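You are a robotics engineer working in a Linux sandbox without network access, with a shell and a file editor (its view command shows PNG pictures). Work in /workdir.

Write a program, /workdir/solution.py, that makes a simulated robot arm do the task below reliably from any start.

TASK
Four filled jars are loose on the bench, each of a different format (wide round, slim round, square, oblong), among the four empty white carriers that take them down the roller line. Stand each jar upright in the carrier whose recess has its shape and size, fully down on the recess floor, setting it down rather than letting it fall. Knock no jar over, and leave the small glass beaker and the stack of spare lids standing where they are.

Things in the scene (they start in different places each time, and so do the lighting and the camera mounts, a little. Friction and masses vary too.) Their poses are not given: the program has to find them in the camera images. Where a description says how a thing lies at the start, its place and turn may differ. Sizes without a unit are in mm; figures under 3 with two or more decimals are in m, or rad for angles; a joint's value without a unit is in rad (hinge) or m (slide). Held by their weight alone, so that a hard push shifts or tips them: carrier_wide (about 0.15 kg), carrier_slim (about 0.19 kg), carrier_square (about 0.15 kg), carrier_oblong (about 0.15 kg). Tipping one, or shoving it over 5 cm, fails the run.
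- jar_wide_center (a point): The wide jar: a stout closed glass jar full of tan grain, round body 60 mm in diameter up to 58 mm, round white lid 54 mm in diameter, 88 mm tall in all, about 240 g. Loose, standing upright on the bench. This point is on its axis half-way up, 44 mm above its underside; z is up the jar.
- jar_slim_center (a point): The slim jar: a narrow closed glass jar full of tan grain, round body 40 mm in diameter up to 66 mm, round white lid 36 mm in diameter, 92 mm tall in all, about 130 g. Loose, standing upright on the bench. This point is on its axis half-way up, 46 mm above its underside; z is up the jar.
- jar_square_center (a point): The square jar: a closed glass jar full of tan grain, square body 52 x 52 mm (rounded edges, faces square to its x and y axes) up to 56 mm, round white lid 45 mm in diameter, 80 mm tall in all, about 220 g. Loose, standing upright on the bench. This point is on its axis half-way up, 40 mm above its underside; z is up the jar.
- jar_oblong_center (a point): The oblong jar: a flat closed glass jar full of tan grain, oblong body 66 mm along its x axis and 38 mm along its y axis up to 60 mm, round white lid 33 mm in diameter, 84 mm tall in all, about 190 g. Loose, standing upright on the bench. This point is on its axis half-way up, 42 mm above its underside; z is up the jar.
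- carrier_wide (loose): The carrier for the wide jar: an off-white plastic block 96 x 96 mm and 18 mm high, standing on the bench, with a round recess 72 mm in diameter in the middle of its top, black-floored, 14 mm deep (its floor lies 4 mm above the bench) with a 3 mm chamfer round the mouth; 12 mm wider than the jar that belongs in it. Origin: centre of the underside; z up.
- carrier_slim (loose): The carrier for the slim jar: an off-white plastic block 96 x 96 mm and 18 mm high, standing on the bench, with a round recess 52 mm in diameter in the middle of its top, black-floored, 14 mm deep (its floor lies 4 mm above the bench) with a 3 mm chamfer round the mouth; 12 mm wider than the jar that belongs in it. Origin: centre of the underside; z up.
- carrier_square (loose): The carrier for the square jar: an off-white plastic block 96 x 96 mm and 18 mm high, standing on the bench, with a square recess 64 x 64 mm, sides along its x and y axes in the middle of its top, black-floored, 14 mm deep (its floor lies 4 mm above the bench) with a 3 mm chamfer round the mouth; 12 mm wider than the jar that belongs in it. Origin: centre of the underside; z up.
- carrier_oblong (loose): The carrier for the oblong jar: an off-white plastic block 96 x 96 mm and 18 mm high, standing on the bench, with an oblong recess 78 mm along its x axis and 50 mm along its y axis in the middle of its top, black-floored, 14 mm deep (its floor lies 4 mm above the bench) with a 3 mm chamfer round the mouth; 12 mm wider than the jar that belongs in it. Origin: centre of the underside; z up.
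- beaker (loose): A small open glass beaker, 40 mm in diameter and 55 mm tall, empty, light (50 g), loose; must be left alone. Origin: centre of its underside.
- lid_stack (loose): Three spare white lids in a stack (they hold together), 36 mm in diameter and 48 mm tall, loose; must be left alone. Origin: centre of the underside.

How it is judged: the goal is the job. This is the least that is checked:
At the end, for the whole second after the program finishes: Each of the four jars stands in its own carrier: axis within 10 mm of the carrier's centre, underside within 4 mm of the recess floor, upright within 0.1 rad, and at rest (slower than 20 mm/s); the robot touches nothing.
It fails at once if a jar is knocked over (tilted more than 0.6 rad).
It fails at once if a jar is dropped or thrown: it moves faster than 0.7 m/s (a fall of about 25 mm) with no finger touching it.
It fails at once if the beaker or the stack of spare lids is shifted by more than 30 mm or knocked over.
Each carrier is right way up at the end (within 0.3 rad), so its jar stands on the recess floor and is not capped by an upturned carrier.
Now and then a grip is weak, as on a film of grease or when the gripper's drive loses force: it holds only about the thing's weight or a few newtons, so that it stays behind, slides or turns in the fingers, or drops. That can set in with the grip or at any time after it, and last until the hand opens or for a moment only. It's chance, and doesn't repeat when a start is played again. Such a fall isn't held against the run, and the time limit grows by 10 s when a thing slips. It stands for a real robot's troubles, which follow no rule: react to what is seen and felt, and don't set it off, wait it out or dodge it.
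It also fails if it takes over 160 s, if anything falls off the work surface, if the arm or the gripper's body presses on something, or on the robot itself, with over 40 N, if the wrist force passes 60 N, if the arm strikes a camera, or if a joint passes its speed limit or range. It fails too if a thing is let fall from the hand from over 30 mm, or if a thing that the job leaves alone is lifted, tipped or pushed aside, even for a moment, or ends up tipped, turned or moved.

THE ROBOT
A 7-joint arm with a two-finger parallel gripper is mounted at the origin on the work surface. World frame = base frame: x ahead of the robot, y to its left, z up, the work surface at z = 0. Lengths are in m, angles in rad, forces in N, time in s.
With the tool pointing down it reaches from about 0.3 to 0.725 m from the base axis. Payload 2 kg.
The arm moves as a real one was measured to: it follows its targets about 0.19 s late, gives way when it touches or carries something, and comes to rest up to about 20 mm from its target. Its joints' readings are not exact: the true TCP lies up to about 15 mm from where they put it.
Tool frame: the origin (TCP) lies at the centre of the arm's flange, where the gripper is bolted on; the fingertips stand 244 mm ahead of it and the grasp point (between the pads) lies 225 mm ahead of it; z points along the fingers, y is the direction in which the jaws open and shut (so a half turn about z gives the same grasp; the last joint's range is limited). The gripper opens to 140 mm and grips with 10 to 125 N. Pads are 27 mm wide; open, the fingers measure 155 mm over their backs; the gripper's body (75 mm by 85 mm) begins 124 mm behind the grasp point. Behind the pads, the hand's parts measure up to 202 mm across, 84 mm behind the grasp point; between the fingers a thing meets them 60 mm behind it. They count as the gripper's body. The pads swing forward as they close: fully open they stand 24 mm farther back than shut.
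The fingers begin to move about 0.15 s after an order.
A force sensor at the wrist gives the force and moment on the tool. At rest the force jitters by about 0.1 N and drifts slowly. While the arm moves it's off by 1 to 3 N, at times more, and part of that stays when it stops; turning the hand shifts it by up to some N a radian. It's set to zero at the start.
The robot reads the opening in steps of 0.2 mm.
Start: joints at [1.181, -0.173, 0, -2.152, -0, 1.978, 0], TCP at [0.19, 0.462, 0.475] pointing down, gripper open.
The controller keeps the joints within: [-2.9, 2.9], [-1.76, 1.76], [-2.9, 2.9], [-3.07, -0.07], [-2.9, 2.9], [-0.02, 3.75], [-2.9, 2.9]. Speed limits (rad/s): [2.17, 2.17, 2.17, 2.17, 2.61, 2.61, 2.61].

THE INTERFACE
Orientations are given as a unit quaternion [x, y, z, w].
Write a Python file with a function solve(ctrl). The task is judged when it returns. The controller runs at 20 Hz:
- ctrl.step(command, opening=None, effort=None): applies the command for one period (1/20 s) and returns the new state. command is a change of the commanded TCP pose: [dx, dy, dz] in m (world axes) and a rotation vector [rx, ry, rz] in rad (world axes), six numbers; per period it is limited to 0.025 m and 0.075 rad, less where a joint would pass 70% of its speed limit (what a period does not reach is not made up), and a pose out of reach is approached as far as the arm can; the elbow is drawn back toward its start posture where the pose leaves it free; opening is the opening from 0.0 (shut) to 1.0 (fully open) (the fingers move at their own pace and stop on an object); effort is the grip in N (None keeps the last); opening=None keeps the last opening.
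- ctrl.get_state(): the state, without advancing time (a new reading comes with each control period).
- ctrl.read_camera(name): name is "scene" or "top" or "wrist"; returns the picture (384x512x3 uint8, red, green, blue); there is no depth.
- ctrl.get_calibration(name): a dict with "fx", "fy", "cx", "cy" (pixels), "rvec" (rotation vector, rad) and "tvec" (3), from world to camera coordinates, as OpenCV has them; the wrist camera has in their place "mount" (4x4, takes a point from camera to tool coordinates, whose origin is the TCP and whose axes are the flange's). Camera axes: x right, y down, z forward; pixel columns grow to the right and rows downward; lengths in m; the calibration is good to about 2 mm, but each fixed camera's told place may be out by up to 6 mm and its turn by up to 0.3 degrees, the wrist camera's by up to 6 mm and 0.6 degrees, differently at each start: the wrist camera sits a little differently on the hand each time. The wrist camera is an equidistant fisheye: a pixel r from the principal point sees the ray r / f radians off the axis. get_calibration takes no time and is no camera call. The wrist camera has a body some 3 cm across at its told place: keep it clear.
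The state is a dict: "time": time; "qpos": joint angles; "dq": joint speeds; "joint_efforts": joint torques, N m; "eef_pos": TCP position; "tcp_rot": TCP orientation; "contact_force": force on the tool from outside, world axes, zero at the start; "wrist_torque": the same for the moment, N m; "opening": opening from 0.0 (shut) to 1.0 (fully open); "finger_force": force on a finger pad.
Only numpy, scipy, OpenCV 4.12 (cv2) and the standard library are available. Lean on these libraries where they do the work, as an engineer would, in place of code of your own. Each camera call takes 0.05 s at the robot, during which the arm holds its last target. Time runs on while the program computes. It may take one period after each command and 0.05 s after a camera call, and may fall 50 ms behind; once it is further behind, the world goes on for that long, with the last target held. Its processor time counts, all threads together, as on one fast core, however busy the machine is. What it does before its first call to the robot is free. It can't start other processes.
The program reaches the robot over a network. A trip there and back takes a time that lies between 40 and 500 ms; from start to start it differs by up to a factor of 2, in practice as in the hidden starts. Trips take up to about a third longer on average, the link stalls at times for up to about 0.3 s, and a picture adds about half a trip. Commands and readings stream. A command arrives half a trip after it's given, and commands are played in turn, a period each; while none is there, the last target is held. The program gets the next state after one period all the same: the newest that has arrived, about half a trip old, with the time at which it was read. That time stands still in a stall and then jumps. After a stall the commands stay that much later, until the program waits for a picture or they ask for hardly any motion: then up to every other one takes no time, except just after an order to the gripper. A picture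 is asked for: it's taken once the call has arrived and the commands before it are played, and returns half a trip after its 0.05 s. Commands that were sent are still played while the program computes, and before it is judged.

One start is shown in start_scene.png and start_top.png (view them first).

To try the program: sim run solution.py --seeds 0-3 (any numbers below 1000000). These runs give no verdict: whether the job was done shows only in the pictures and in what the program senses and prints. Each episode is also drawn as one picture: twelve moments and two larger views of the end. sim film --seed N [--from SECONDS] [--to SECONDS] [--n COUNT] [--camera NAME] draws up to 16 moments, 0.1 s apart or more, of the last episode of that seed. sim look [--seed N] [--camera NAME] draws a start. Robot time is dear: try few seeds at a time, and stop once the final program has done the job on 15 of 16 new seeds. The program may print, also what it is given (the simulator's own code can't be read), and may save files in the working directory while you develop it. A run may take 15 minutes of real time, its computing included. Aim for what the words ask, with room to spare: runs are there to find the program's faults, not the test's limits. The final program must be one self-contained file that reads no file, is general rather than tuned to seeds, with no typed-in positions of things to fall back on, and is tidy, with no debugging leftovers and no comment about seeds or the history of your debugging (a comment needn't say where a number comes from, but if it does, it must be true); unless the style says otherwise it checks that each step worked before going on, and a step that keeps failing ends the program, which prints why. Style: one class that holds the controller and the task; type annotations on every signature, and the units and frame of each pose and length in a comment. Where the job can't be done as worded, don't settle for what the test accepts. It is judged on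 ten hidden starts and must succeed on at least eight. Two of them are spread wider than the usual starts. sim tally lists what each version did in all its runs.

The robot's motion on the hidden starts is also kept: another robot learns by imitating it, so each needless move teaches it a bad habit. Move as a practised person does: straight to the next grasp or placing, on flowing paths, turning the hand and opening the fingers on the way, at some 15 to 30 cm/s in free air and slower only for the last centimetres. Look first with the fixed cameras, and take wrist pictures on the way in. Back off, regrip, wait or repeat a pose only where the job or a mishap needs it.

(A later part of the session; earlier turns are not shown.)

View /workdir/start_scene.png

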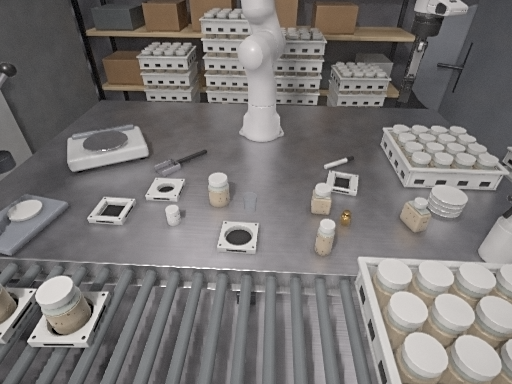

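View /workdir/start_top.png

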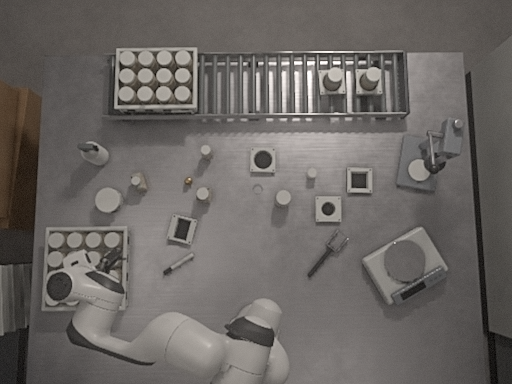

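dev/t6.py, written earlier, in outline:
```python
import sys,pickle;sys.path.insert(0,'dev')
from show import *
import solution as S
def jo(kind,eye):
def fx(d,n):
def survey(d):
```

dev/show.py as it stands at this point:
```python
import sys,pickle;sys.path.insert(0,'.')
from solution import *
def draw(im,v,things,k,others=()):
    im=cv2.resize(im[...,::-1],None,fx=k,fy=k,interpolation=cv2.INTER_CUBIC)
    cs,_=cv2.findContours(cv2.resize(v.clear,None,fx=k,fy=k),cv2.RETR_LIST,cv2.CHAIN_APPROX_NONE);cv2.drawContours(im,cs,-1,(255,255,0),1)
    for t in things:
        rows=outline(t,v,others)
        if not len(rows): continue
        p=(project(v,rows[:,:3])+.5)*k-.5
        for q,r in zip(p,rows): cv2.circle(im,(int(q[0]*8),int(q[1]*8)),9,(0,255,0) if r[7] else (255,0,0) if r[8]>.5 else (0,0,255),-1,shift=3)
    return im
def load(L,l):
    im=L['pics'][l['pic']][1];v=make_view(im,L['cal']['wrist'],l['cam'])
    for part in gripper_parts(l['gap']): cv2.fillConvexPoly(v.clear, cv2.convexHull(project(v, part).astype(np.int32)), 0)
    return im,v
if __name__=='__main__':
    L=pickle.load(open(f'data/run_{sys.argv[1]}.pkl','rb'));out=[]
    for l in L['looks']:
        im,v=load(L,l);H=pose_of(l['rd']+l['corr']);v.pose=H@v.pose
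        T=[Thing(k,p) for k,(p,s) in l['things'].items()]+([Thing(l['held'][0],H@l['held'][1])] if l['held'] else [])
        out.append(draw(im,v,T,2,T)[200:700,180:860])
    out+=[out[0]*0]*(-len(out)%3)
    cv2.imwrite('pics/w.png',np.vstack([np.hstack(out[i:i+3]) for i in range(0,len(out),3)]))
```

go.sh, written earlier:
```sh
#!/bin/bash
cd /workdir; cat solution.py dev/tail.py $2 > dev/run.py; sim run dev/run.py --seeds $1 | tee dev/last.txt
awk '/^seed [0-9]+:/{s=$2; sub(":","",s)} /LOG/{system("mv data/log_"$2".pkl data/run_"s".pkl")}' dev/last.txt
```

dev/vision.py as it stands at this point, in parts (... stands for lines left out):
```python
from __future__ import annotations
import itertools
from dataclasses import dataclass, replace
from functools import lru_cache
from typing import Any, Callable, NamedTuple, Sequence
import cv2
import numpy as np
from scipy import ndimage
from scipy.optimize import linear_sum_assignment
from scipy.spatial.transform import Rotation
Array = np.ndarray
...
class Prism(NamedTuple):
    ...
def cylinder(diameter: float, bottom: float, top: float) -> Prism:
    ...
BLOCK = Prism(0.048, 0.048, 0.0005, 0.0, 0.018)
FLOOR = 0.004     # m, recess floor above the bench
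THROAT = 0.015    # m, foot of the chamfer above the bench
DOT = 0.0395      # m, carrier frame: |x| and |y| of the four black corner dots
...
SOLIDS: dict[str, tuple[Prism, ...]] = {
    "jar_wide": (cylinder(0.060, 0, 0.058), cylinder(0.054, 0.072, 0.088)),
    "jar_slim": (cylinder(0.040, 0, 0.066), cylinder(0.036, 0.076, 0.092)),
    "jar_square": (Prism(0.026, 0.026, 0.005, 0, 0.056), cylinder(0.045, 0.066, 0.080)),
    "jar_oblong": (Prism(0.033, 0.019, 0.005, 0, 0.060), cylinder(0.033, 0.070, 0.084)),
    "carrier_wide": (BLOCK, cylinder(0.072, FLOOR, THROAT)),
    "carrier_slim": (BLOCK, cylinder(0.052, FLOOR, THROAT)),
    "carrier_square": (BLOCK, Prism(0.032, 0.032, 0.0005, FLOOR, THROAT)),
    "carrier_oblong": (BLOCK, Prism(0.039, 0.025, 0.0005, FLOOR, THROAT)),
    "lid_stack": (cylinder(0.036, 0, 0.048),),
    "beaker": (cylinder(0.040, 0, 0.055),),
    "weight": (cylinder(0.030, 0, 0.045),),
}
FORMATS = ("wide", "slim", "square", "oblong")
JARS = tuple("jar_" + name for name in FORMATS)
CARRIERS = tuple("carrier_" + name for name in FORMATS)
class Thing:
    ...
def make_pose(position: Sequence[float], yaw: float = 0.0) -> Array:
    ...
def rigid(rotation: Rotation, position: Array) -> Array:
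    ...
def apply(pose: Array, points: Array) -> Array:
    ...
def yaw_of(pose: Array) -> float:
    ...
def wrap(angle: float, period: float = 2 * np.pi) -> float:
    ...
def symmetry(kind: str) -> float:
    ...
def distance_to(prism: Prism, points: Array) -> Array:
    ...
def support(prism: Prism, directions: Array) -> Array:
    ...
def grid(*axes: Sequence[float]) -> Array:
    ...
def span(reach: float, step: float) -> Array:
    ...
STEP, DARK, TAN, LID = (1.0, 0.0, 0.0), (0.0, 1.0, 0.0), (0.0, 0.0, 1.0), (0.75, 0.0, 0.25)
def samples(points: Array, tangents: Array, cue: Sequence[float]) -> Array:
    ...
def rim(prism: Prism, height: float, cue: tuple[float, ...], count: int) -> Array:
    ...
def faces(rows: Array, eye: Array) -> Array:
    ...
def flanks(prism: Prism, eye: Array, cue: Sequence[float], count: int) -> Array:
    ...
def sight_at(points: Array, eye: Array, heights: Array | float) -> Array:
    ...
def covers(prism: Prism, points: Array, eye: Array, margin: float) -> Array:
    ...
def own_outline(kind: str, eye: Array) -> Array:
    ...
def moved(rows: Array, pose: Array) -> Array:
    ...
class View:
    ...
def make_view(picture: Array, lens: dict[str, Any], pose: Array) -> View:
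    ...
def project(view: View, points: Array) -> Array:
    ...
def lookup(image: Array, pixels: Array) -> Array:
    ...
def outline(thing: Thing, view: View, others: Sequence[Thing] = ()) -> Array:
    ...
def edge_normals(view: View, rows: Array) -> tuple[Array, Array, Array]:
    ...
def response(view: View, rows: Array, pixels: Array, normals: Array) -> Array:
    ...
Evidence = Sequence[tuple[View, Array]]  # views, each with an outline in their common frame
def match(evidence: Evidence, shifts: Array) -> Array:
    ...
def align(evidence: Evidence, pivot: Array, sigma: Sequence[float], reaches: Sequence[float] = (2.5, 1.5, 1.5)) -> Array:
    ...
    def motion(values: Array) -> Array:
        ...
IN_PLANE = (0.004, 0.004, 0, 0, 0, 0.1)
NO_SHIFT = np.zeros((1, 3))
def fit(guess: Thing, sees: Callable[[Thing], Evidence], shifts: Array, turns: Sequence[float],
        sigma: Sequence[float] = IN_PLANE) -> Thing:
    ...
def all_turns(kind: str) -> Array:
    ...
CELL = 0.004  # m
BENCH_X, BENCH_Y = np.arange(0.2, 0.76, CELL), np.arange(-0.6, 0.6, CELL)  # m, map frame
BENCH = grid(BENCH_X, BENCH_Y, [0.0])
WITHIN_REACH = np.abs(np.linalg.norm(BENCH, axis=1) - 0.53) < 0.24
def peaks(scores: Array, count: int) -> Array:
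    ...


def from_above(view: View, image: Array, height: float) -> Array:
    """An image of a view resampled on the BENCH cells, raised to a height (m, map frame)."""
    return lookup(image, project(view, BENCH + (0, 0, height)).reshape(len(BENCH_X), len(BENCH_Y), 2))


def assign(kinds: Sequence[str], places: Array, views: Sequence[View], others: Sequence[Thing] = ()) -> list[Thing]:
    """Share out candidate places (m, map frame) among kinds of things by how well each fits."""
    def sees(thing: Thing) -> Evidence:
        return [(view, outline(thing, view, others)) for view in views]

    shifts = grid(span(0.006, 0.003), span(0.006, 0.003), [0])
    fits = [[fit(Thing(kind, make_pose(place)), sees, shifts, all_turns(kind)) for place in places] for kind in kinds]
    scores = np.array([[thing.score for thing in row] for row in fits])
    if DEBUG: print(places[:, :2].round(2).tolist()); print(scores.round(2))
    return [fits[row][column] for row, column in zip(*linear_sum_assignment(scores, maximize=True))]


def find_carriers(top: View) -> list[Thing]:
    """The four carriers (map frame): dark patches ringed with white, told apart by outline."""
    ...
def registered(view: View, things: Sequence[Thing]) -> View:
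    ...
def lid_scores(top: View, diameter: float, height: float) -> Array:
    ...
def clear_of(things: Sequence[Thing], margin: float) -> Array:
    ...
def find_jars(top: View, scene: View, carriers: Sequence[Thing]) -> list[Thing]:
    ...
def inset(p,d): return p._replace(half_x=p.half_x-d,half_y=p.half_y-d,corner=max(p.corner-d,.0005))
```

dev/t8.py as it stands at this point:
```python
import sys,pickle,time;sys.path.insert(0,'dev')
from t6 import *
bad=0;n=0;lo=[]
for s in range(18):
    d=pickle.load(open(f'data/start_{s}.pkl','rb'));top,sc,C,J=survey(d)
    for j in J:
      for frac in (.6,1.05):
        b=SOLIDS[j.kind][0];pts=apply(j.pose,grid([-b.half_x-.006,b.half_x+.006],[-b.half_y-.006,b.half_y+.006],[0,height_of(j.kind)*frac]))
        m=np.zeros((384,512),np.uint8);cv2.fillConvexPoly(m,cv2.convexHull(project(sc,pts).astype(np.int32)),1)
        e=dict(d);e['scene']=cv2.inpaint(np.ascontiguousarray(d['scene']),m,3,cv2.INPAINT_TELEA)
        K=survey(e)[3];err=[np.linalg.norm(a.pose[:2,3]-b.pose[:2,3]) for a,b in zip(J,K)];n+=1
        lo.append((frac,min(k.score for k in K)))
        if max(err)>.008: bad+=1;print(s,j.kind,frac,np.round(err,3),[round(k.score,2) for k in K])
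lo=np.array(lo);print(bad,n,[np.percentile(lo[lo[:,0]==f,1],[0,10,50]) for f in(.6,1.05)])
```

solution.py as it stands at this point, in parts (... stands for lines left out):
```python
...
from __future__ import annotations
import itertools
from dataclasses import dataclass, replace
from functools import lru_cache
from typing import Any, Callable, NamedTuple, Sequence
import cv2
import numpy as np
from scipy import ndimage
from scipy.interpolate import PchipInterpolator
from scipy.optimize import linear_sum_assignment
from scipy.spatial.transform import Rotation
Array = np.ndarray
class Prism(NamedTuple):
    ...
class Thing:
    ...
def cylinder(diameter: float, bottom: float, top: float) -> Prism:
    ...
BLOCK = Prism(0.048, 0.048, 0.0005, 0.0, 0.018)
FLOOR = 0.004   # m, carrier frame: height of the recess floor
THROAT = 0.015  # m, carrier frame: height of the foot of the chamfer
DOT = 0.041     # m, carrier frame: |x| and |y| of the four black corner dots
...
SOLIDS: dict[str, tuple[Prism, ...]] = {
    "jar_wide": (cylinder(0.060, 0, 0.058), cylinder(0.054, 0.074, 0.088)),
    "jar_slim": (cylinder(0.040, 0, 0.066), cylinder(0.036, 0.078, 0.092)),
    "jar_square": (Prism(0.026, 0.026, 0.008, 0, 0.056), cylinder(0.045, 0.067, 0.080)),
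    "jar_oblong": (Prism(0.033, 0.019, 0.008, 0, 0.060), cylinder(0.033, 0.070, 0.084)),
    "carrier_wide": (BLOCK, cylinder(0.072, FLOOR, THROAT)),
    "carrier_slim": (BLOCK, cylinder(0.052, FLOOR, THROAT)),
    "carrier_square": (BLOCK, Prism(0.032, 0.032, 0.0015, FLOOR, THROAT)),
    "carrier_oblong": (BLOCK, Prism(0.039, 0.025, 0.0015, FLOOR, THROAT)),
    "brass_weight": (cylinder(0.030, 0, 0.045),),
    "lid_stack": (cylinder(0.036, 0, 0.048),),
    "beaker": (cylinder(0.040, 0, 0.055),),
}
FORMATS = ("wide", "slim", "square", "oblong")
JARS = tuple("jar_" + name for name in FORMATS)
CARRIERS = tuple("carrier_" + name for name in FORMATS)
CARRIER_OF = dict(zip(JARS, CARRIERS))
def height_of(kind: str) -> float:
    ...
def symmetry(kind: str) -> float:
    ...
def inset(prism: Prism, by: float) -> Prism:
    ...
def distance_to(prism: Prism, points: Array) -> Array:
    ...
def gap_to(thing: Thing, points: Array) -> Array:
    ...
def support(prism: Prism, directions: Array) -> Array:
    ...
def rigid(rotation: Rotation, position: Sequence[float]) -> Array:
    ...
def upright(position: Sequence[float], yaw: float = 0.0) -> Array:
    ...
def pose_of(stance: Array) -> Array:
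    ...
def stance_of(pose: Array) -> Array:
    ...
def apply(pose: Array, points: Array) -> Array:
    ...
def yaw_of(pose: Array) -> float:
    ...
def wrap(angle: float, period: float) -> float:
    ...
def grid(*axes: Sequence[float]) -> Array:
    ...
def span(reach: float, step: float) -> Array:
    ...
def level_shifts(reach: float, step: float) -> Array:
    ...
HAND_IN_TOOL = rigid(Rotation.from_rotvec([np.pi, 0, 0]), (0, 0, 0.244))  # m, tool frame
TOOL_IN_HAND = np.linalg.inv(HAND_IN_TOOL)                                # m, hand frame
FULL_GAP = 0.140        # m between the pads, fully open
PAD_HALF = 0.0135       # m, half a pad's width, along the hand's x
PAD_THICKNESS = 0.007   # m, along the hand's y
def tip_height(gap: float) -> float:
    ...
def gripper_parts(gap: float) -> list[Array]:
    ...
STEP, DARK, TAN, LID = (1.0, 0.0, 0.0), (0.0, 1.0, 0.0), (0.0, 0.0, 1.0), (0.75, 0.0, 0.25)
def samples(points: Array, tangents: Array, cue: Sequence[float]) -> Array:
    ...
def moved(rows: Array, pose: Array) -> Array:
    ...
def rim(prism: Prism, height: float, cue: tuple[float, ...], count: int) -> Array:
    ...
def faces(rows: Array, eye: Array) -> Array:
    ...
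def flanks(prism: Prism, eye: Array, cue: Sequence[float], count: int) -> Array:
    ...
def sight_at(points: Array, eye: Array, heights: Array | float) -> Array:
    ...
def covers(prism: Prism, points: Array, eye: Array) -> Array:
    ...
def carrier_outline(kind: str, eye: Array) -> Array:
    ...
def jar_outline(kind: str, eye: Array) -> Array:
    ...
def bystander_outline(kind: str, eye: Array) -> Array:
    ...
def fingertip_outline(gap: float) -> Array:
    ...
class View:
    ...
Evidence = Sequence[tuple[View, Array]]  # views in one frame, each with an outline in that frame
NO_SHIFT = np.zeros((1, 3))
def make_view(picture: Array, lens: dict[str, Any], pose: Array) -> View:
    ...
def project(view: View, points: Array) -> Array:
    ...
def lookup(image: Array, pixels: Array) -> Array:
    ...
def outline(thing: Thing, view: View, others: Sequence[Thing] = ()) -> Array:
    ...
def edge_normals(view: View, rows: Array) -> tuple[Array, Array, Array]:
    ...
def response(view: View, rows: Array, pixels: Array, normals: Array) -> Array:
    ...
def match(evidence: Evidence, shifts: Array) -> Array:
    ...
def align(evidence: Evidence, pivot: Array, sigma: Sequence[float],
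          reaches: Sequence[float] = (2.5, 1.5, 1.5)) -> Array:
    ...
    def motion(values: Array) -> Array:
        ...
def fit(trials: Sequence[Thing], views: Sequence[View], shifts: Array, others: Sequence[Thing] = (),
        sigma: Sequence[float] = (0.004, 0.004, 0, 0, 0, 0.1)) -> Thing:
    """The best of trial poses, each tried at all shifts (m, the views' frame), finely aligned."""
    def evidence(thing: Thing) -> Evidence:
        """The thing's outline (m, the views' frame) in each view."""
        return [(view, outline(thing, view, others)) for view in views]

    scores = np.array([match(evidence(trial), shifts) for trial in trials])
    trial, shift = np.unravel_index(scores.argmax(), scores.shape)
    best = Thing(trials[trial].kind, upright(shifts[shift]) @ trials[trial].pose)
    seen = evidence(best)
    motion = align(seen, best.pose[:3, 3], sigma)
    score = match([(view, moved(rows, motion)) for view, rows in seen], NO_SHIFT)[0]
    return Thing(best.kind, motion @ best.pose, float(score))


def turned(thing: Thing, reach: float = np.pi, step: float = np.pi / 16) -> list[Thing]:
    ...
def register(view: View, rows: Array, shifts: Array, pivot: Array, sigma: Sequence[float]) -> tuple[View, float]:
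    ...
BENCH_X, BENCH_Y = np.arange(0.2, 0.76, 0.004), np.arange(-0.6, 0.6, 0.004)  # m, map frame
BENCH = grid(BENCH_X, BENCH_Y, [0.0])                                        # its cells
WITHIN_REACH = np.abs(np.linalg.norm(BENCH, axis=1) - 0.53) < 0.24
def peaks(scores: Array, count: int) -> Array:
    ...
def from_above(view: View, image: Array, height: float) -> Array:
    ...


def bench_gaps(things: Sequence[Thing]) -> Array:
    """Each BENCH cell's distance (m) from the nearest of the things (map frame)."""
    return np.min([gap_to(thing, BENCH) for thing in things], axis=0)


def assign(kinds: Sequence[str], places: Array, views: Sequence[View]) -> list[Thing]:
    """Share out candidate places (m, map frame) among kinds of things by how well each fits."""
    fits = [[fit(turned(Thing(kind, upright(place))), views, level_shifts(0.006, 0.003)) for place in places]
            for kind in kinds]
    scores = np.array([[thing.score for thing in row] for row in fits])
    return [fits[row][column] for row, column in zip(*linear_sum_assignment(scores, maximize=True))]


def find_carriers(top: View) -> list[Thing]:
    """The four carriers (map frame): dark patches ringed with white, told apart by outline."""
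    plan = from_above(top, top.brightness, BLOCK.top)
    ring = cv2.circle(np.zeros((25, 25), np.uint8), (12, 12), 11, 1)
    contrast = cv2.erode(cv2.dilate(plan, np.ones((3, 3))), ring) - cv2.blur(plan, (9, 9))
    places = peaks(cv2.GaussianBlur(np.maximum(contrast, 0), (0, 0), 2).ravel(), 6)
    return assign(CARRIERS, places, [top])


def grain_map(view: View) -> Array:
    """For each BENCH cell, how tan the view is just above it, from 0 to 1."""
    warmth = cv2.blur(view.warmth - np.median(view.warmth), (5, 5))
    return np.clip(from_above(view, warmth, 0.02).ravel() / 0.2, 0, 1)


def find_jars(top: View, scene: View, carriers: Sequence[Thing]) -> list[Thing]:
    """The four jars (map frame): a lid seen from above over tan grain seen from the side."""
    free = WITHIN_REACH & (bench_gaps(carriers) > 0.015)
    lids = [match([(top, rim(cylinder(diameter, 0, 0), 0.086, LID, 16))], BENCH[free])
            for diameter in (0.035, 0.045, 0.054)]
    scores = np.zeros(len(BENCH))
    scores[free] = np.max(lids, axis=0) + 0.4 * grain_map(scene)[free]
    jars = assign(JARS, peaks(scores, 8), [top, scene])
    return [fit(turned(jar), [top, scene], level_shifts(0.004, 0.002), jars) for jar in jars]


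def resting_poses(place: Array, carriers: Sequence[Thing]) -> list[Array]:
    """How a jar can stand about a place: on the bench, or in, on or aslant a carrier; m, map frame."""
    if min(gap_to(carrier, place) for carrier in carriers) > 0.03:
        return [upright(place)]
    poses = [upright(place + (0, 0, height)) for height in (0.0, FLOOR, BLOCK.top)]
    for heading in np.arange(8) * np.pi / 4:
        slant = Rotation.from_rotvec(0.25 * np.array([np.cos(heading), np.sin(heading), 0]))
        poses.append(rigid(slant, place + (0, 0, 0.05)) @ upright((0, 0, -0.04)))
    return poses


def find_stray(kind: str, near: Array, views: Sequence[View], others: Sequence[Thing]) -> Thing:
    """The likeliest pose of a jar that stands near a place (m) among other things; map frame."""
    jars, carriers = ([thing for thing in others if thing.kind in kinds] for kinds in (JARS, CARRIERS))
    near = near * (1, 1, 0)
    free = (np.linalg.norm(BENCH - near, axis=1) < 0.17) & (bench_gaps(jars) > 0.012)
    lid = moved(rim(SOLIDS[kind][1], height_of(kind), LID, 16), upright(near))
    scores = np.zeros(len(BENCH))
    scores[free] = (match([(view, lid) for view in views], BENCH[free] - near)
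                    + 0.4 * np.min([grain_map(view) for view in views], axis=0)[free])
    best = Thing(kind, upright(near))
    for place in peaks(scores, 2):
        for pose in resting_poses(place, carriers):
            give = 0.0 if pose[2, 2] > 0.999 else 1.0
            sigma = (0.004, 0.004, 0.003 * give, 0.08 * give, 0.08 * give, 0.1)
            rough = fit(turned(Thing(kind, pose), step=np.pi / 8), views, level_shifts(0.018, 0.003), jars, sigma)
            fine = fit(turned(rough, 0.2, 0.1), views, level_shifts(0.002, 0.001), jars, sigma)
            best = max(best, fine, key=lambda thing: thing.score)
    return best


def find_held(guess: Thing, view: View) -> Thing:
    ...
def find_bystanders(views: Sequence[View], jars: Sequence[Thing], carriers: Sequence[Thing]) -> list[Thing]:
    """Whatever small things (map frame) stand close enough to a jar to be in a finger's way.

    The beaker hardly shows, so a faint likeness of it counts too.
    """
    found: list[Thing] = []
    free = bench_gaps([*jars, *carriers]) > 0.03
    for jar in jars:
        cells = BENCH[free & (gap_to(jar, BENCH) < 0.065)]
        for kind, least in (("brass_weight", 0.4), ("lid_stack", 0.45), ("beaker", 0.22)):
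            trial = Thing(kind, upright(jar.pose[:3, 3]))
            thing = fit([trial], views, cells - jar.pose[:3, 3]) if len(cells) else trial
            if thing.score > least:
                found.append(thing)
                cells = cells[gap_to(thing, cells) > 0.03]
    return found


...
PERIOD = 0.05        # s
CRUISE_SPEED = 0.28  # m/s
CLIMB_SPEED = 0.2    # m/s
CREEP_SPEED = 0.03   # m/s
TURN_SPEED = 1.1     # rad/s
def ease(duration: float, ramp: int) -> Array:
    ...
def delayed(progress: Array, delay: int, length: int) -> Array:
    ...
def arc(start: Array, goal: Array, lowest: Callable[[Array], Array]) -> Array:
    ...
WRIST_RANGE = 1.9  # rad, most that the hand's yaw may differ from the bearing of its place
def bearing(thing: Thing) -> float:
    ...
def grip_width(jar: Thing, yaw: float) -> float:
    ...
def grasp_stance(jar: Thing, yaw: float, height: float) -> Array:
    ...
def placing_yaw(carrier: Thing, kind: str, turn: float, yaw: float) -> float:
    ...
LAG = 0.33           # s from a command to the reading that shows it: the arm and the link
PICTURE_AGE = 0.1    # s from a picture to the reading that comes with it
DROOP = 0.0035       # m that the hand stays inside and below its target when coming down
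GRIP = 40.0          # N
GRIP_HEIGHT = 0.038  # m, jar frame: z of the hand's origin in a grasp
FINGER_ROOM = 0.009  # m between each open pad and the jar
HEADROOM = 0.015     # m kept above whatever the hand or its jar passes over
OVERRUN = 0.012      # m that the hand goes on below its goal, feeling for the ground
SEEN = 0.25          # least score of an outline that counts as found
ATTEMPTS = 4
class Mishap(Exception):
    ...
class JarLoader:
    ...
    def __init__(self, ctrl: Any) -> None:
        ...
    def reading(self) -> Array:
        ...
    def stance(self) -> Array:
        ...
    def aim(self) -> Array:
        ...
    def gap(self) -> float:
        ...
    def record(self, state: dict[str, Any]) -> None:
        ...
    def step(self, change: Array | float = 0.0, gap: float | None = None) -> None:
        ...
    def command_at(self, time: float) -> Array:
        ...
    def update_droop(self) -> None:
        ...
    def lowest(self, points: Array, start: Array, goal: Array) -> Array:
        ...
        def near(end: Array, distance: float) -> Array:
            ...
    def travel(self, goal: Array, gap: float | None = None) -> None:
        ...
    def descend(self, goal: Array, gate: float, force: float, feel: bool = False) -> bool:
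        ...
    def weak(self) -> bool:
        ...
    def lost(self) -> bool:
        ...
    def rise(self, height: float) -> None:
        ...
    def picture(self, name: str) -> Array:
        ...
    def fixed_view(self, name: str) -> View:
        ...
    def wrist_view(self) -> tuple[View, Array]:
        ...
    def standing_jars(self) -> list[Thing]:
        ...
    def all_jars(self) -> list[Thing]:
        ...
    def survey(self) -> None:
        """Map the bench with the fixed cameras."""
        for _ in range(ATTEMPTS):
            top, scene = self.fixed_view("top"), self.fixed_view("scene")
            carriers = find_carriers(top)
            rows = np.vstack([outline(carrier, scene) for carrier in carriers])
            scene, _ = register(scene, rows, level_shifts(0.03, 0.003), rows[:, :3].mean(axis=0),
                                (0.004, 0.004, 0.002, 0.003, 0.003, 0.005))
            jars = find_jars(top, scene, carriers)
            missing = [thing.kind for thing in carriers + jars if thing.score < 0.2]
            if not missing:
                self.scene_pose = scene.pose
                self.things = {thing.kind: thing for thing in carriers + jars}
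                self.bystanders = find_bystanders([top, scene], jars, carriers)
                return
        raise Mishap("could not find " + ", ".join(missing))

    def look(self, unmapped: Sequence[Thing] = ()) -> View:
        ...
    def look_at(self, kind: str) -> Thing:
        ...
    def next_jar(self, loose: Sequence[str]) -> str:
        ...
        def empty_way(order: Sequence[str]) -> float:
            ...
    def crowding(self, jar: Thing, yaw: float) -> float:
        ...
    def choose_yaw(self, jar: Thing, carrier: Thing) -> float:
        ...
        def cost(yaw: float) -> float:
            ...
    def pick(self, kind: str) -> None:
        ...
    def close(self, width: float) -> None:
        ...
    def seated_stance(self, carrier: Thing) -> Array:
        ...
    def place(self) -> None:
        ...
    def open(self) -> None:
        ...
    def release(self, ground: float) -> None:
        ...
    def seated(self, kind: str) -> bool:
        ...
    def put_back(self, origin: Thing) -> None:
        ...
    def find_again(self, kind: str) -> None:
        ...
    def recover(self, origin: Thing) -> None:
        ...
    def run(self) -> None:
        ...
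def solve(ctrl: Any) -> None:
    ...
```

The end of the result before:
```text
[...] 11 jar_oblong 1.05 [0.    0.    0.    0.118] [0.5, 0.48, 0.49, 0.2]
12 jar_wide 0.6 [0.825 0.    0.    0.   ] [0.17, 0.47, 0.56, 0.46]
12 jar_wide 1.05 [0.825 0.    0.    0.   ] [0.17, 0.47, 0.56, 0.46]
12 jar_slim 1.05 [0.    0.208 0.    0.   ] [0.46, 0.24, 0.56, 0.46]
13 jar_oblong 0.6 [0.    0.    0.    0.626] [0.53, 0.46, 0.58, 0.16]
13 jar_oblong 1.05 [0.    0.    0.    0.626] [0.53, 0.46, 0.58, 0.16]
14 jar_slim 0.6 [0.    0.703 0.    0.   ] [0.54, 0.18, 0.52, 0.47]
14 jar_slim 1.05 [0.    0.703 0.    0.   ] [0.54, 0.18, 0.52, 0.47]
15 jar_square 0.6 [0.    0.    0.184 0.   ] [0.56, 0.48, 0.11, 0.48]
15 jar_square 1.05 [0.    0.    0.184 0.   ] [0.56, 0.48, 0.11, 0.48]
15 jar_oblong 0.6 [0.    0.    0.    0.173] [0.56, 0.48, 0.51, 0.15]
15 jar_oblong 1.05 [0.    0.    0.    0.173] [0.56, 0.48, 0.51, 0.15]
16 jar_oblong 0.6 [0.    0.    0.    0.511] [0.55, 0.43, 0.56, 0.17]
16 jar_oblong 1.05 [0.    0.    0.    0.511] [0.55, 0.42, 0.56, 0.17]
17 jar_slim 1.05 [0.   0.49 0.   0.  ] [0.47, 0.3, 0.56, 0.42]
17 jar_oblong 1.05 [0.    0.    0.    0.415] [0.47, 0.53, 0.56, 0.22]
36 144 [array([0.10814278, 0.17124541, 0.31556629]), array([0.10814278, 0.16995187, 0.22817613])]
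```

```bash
cd /workdir; export OMP_NUM_THREADS=1; python3 - <<'E'
s=open('solution.py').read()
def rep(a,b,new):
    global s
    i=s.index(a);j=s.index(b,i);s=s[:i]+new+s[j:]
def sub(a,b):
    global s
    assert a in s,a
    s=s.replace(a,b)
rep("def assign(","def find_carriers(",'''def assign(kinds: Sequence[str], places: Array, views: Sequence[View], others: Sequence[Thing] = ()) -> list[Thing]:
    """Share out candidate places (m, map frame) among kinds of things by how well each fits."""
    shifts = level_shifts(0.006, 0.003)
    fits = [[fit(turned(Thing(kind, upright(place))), views, shifts, others) for place in places] for kind in kinds]
    scores = np.array([[thing.score for thing in row] for row in fits])
    return [fits[row][column] for row, column in zip(*linear_sum_assignment(scores, maximize=True))]


''')
rep("def find_jars(","def resting_poses(",'''def lid_map(kind: str, views: Sequence[View], cells: Array) -> Array:
    """For the chosen BENCH cells, how well the lid of a jar standing there shows; 0 for the rest."""
    middle, scores = BENCH[cells].mean(axis=0), np.zeros(len(BENCH))
    lid = moved(rim(SOLIDS[kind][1], height_of(kind), LID, 16), upright(middle))
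    scores[cells] = match([(view, lid) for view in views], BENCH[cells] - middle)
    return scores


def find_jars(top: View, scene: View, carriers: Sequence[Thing]) -> list[Thing]:
    """The four jars (map frame): a lid seen by both cameras, over tan grain seen from the side.

    The stack of lids competes for its own place. Doubtful jars are sought again, allowing for
    what the sure ones hide.
    """
    views, kinds = [top, scene], [*JARS, "lid_stack"]
    free = WITHIN_REACH & (bench_gaps(carriers) > 0.015)
    lids = np.max([lid_map(kind, views, free) for kind in JARS], axis=0)
    jars = assign(JARS, peaks(lids + 0.3 * grain_map(scene) * free, 6), views)
    sure = [jar for jar in jars if jar.score > 0.36]
    if len(sure) < len(JARS):
        free &= bench_gaps([*carriers, *sure]) > 0.02
        doubtful = [kind for kind in kinds if kind not in [jar.kind for jar in sure]]
        lids = np.max([lid_map(kind, views, free) for kind in doubtful], axis=0)
        found = sure + assign(doubtful, peaks(lids + 0.1 * grain_map(scene) * free, 10), views, sure)
        jars = [thing for kind in JARS for thing in found if thing.kind == kind]
    return [fit(turned(jar), views, level_shifts(0.004, 0.002), jars) for jar in jars]


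''')
sub("rim(SOLIDS[kind][1], height_of(kind), LID, 16), upright(middle)","rim(SOLIDS[kind][-1], height_of(kind), LID, 16), upright(middle)")
rep("    lid = moved(rim(SOLIDS[kind][1], height_of(kind), LID, 16), upright(near))","    best = Thing",'''    scores = lid_map(kind, views, free) + 0.4 * np.min([grain_map(view) for view in views], axis=0) * free
''')
open('solution.py','w').write(s)
E
python3 dev/t8.py; python3 - <<'E'
import sys,pickle,time;sys.path.insert(0,'dev')
from t6 import *
for s in range(18):
    t=time.process_time();top,sc,C,J=survey(pickle.load(open(f'data/start_{s}.pkl','rb')));B=find_bystanders([top,sc],J,C)
    print(s,'%.2f'%(time.process_time()-t),[round(j.score,2) for j in J],[(b.kind[:3],round(b.score,2)) for b in B])
E
```

```text
0 jar_oblong 1.05 [0.    0.    0.    0.391] [0.47, 0.53, 0.57, 0.12]
2 jar_slim 1.05 [0.    0.172 0.    0.   ] [0.52, 0.2, 0.52, 0.42]
2 jar_oblong 1.05 [0.    0.    0.    0.316] [0.52, 0.52, 0.52, 0.13]
3 jar_oblong 1.05 [0.    0.    0.    0.145] [0.55, 0.48, 0.45, 0.15]
5 jar_oblong 1.05 [0.    0.    0.    0.133] [0.51, 0.52, 0.56, 0.11]
6 jar_slim 0.6 [0.    0.085 0.    0.   ] [0.51, 0.25, 0.48, 0.46]
6 jar_slim 1.05 [0.    0.085 0.    0.   ] [0.51, 0.25, 0.48, 0.46]
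7 jar_wide 1.05 [0.554 0.    0.    0.   ] [0.17, 0.44, 0.54, 0.44]
12 jar_wide 1.05 [0.825 0.    0.    0.   ] [0.17, 0.47, 0.56, 0.46]
12 jar_oblong 1.05 [0.    0.    0.    0.627] [0.46, 0.4, 0.56, 0.17]
13 jar_oblong 1.05 [0.    0.    0.    0.504] [0.53, 0.46, 0.58, 0.15]
14 jar_slim 1.05 [0.    0.151 0.    0.   ] [0.54, 0.16, 0.52, 0.47]
15 jar_oblong 1.05 [0.    0.    0.    0.173] [0.56, 0.48, 0.51, 0.15]
16 jar_oblong 1.05 [0.    0.    0.    0.269] [0.55, 0.42, 0.56, 0.15]
17 jar_wide 1.05 [0.13 0.   0.   0.  ] [0.15, 0.53, 0.56, 0.42]
15 144 [array([0.2186958 , 0.26205949, 0.3179801 ]), array([0.11476236, 0.15337542, 0.2186968 ])]
0 1.52 [0.47, 0.53, 0.57, 0.45] [('bea', 0.33), ('bea', 0.29)]
1 2.80 [0.55, 0.5, 0.5, 0.36] [('bea', 0.25), ('bra', 0.51), ('bra', 0.51)]
2 1.37 [0.52, 0.52, 0.52, 0.42] [('bea', 0.23), ('bea', 0.29)]
3 1.40 [0.55, 0.51, 0.45, 0.41] [('bea', 0.33), ('bea', 0.48)]
4 1.64 [0.49, 0.51, 0.44, 0.52] [('bea', 0.3), ('bra', 0.55)]
5 1.44 [0.51, 0.52, 0.56, 0.51] [('bea', 0.36)]
6 1.64 [0.51, 0.42, 0.48, 0.47] [('bea', 0.26), ('bra', 0.56), ('bea', 0.23)]
7 1.53 [0.52, 0.44, 0.54, 0.44] [('bea', 0.36), ('lid', 0.66)]
8 1.33 [0.51, 0.55, 0.55, 0.51] [('bea', 0.34), ('lid', 0.7), ('bea', 0.22)]
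9 1.31 [0.54, 0.51, 0.57, 0.52] [('bea', 0.34), ('bea', 0.22)]
10 1.31 [0.61, 0.51, 0.53, 0.48] [('bra', 0.56), ('bea', 0.24)]
11 1.32 [0.5, 0.48, 0.5, 0.47] [('bea', 0.29), ('bea', 0.27)]
12 1.35 [0.46, 0.47, 0.56, 0.46] [('bea', 0.31), ('bea', 0.31), ('bea', 0.31)]
13 1.34 [0.53, 0.46, 0.58, 0.43] [('bea', 0.26), ('bea', 0.39), ('bea', 0.23)]
14 1.37 [0.54, 0.43, 0.52, 0.47] [('bea', 0.23), ('bea', 0.32)]
15 1.40 [0.56, 0.48, 0.51, 0.48] []
16 1.43 [0.55, 0.49, 0.56, 0.4] [('bea', 0.29), ('bea', 0.43), ('lid', 0.7), ('bea', 0.28), ('bea', 0.39)]
17 1.44 [0.47, 0.53, 0.56, 0.42] [('bea', 0.34), ('bea', 0.27)]
```

```bash
cd /workdir; sed -i 's/("beaker", 0.22)/("beaker", 0.25)/; s/if thing.score < 0.2\]/if thing.score < 0.18]/' solution.py
cat > dev/drop.py <<'E'

_Base=_Dev
class _Dev(_Base):
    done=set();cnt=0;trig=None
    def descend(self,goal,gate,force,feel=False):
        if self.held and self.held.kind not in self.done and gate-goal[2]==0.02 or (self.held and self.held.kind not in self.done and abs(gate-goal[2]-.02)<1e-6):
            self.done.add(self.held.kind);r=np.random.default_rng(int(self.state['time']*1000));a=r.uniform(0,6.28);d=r.uniform(.008,.018)
            goal=goal+np.r_[d*np.cos(a),d*np.sin(a),0,0,0,0];self.trig=goal[2]+.018;print('OFFSET %.1f'%(d*1e3))
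        return super().descend(goal,gate,force,feel)
    def step(self,change=0.0,gap=None):
        if self.trig and self.aim()[2]<self.trig:
            self.trig=None;self.cnt=1;self._g=self.gap()+.012
            for _ in range(3): super().step()
            for _ in range(8): super().step(0.0,self._g)
            raise Mishap('forced')
        super().step(change,gap)
    def recover(self,o): self.find_again(o.kind); t=self.things[o.kind];print('AGAIN %.2f'%t.score,np.round((t.pose-self.things[CARRIER_OF[o.kind]].pose)[:3,3]*1e3),'tilt %.2f'%np.arccos(min(t.pose[2,2],1)))
E
dev/go.sh 11-12 dev/drop.py | cut -c1-200; python3 dev/show.py 11
```

```text
seed 11: ran (26.21 s, 2.04 s of it while the program computed)
  peaks (forces smoothed over 0.04 s; joint_speed as a share of its limit): {'wrist_N': 6.97, 'joint_speed': 0.42}
  printed:
    5.8 look jar_slim 0.54 moved [-0.3  0.2] -0.0 corr [-8.8  9.3 -5.2] [ 0.2 -0.  -0.1] mount [6. 3. 0.]
       descend 1.61s False [ 3.3 -2.6 19.2] [1.1 0.2 1.2]
    10.7 look carrier_slim 0.89 moved [ 0.1 -0. ] -0.4 corr [-15.3   8.   -6.4] [ 1.1  0.6 -0.1] held 0.43 [  0.8   0.  -38.3] [  3.   -0.1 -37.8] [-90.   -0.3  -0. ] gap 38.1
    OFFSET 11.7
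    11.72 WEAK True 22.3 39.0
    jar_slim at 11.9 s: forced
    AGAIN 0.41 [-3.  2.  4.] tilt 0.00
    15.7 look jar_square 0.66 moved [-0.4 -0.2] 10.8 corr [-11.3   9.3   0.5] [1.1 0.7 0.2] mount [5. 2. 2.]
       descend 1.18s False [ 1.7 -0.1 23.2] [-0.7  0.9  0.2]
    20.8 look carrier_square 0.68 moved [0.4 0. ] 0.3 corr [-19.2   4.   -4.8] [1.2 1.  0.2] held 0.54 [ -1.1   0.  -40.3] [  1.5   0.3 -38.3] [ 0.5 -1.1 -0. ] gap 50.4
    OFFSET 12.6
    22.01 WEAK True 0.0 61.1
    jar_square at 22.1 s: forced
     ~~~~~~~~~~~~^^^^^^^^
      File "/workdir/dev/run.py", line 1155, in recover
        def recover(self,o): self.find_again(o.kind); t=self.things[o.kind];print('AGAIN %.2f'%t.score,np.round((t.pose-self.things[CARRIER_OF[o.kind]].pose)[:3,3]*1e3),'tilt %.2f'%np.arccos(min(t.pos
                             ~~~~~~~~~~~~~~~^^^^^^^^
      File "/workdir/dev/run.py", line 1131, in find_again
        try: return super().find_again(*a,**k)
                    ~~~~~~~~~~~~~~~~~~^^^^^^^^
      File "/workdir/dev/run.py", line 1052, in find_again
        raise Mishap(f"{kind} is not standing near the hand; it has probably fallen over")
    program.Mishap: jar_square is not standing near the hand; it has probably fallen over
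    
    LOG 646b2b76
seed 12: ran (45.4 s, 3.16 s of it while the program computed)
  peaks (forces smoothed over 0.04 s; joint_speed as a share of its limit): {'wrist_N': 8.5, 'joint_speed': 0.58}
  printed:
    3.6 look jar_square 0.61 moved [ 0.1 -0.2] -5.4 corr [-7.6  4.5 -8.4] [0.9 0.7 0.1] mount [-1. -1.  8.]
       descend 1.06s False [ 0.4 -0.8 24.8] [ 0.5  0.2 -0.6]
    8.9 look carrier_square 0.90 moved [0.7 0. ] 1.0 corr [-4.7 15.2 -8. ] [0.9 0.6 1.6] held 0.66 [ -1.    0.  -40.4] [ -0.3  -0.6 -45.7] [-0.2  0.2 -0. ] gap 49.9
    OFFSET 14.8
    10.38 WEAK True 0.0 57.9
    jar_square at 10.5 s: forced
    AGAIN 0.54 [10. -6. 10.] tilt 0.27
    14.1 look jar_square 0.50 moved [1.4 0.7] -3.9 corr [-4.6 13.7 -9. ] [1.1 0.4 1.7] mount [-1. -1.  8.]
       descend 1.01s False [-8.7  0.1 25.7] [ 1.6  1.9 -0.1]
    16.8 look carrier_square 0.93 moved [ 0.2 -0. ] 0.1 corr [-3.4 14.7 -7.8] [1.2 0.4 1.6] held 0.55 [  5.9  -0.  -40.6] [  9.4  -0.6 -42. ] [-1.  -4.5 -0.1] gap 50.2
       descend 0.96s True [ 2.   3.3 11.2] [0.3 0.1 1.6]
    jar_square stopped short of the recess floor; trying again
    18.8 look carrier_square 0.92 moved [ 0.3 -0.1] -0.1 corr [-3.3 15.3 -5. ] [1.1 0.3 1.6] held 0.60 [  9.4  -0.6 -42. ] [  9.3  -0.8 -43.4] [-0.9 -4.  -0.1] gap 50.2
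       descend 1.07s True [-0.7  2.  12.3] [0.4 1.4 1.2]
    jar_square stopped short of the recess floor; trying again
    21.0 look carrier_square 0.90 moved [0.2 0. ] -0.0 corr [-3.9 15.4 -6.1] [1.2 0.4 1.6] held 0.60 [  9.3  -0.8 -43.4] [  9.3  -0.8 -43.7] [-1.1 -3.9 -0. ] gap 50.2
       descend 0.90s True [-0.3  3.  10.9] [0.5 1.5 1.1]
    jar_square stopped short of the recess floor; trying again
    22.9 look carrier_square 0.89 moved [ 0.1 -0. ] -0.1 corr [-3.4 15.3 -4.5] [1.2 0.3 1.5] held 0.58 [  9.3  -0.8 -43.7] [  9.3  -0.8 -44. ] [-1.  -3.8 -0. ] gap 50.2
       descend 0.91s True [-0.5  3.  12.6] [0.6 1.5 1. ]
    jar_square stopped short of the recess floor; trying again
    jar_square at 23.8 s: it would not go down into its recess
    AGAIN 0.59 [-6.  8. 11.] tilt 0.29
    27.7 look jar_square 0.58 moved [0.9 0.2] -1.4 corr [-1.6 14.6 -5.8] [1.4 0.1 1.9] mount [-1. -1.  8.]
       descend 1.54s False [ 5.2 -6.4 23. ] [-0.2 -0.1 -6. ]
    31.0 look carrier_square 0.86 moved [0.4 0.2] -0.1 corr [-5.  14.9 -7.4] [1.2 0.4 1.6] held 0.51 [  1.2   0.  -37.4] [  2.2  -1.1 -38.1] [-0.2 -1.6  0. ] gap 50.8
       descend 2.30s True [-1.3  0.9 -1. ] [-0.1  0.9 -5. ]
    jar_square seated at 33.7 s, 0.6 mm off centre
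    35.6 look jar_slim 0.53 moved [0.1 0.1] 0.2 corr [-4.3 13.9 -5.3] [1.2 0.7 1.2] mount [-1. -1.  8.]
       descend 1.65s False [-0.8  0.9 21.2] [ 0.4  0.  -5.4]
    40.9 look carrier_slim 0.93 moved [0.5 0.2] 0.8 corr [-8.5 10.  -4.4] [1.3 1.2 0.6] held 0.51 [  1.4   0.  -38.7] [  2.   -1.1 -41.1] [ 0.  -0.3  0. ] gap 38.5
    OFFSET 17.7
    41.76 WEAK True 0.0 46.5
    jar_slim at 41.9 s: forced
       ~~~~~~~~~~~~^^^^^^^^
      File "/workdir/dev/run.py", line 1155, in recover
        def recover(self,o): self.find_again(o.kind); t=self.things[o.kind];print('AGAIN %.2f'%t.score,np.round((t.pose-self.things[CARRIER_OF[o.kind]].pose)[:3,3]*1e3),'tilt %.2f'%np.arccos(min(t.pos
                             ~~~~~~~~~~~~~~~^^^^^^^^
      File "/workdir/dev/run.py", line 1131, in find_again
        try: return super().find_again(*a,**k)
                    ~~~~~~~~~~~~~~~~~~^^^^^^^^
      File "/workdir/dev/run.py", line 1052, in find_again
        raise Mishap(f"{kind} is not standing near the hand; it has probably fallen over")
    program.Mishap: jar_slim is not standing near the hand; it has probably fallen over
    
    LOG 3a36c17e
seed 11 drawn, picture: /workdir/pics/film_36_11.png
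seed 12 drawn, picture: /workdir/pics/film_36_12.png
2 run
```

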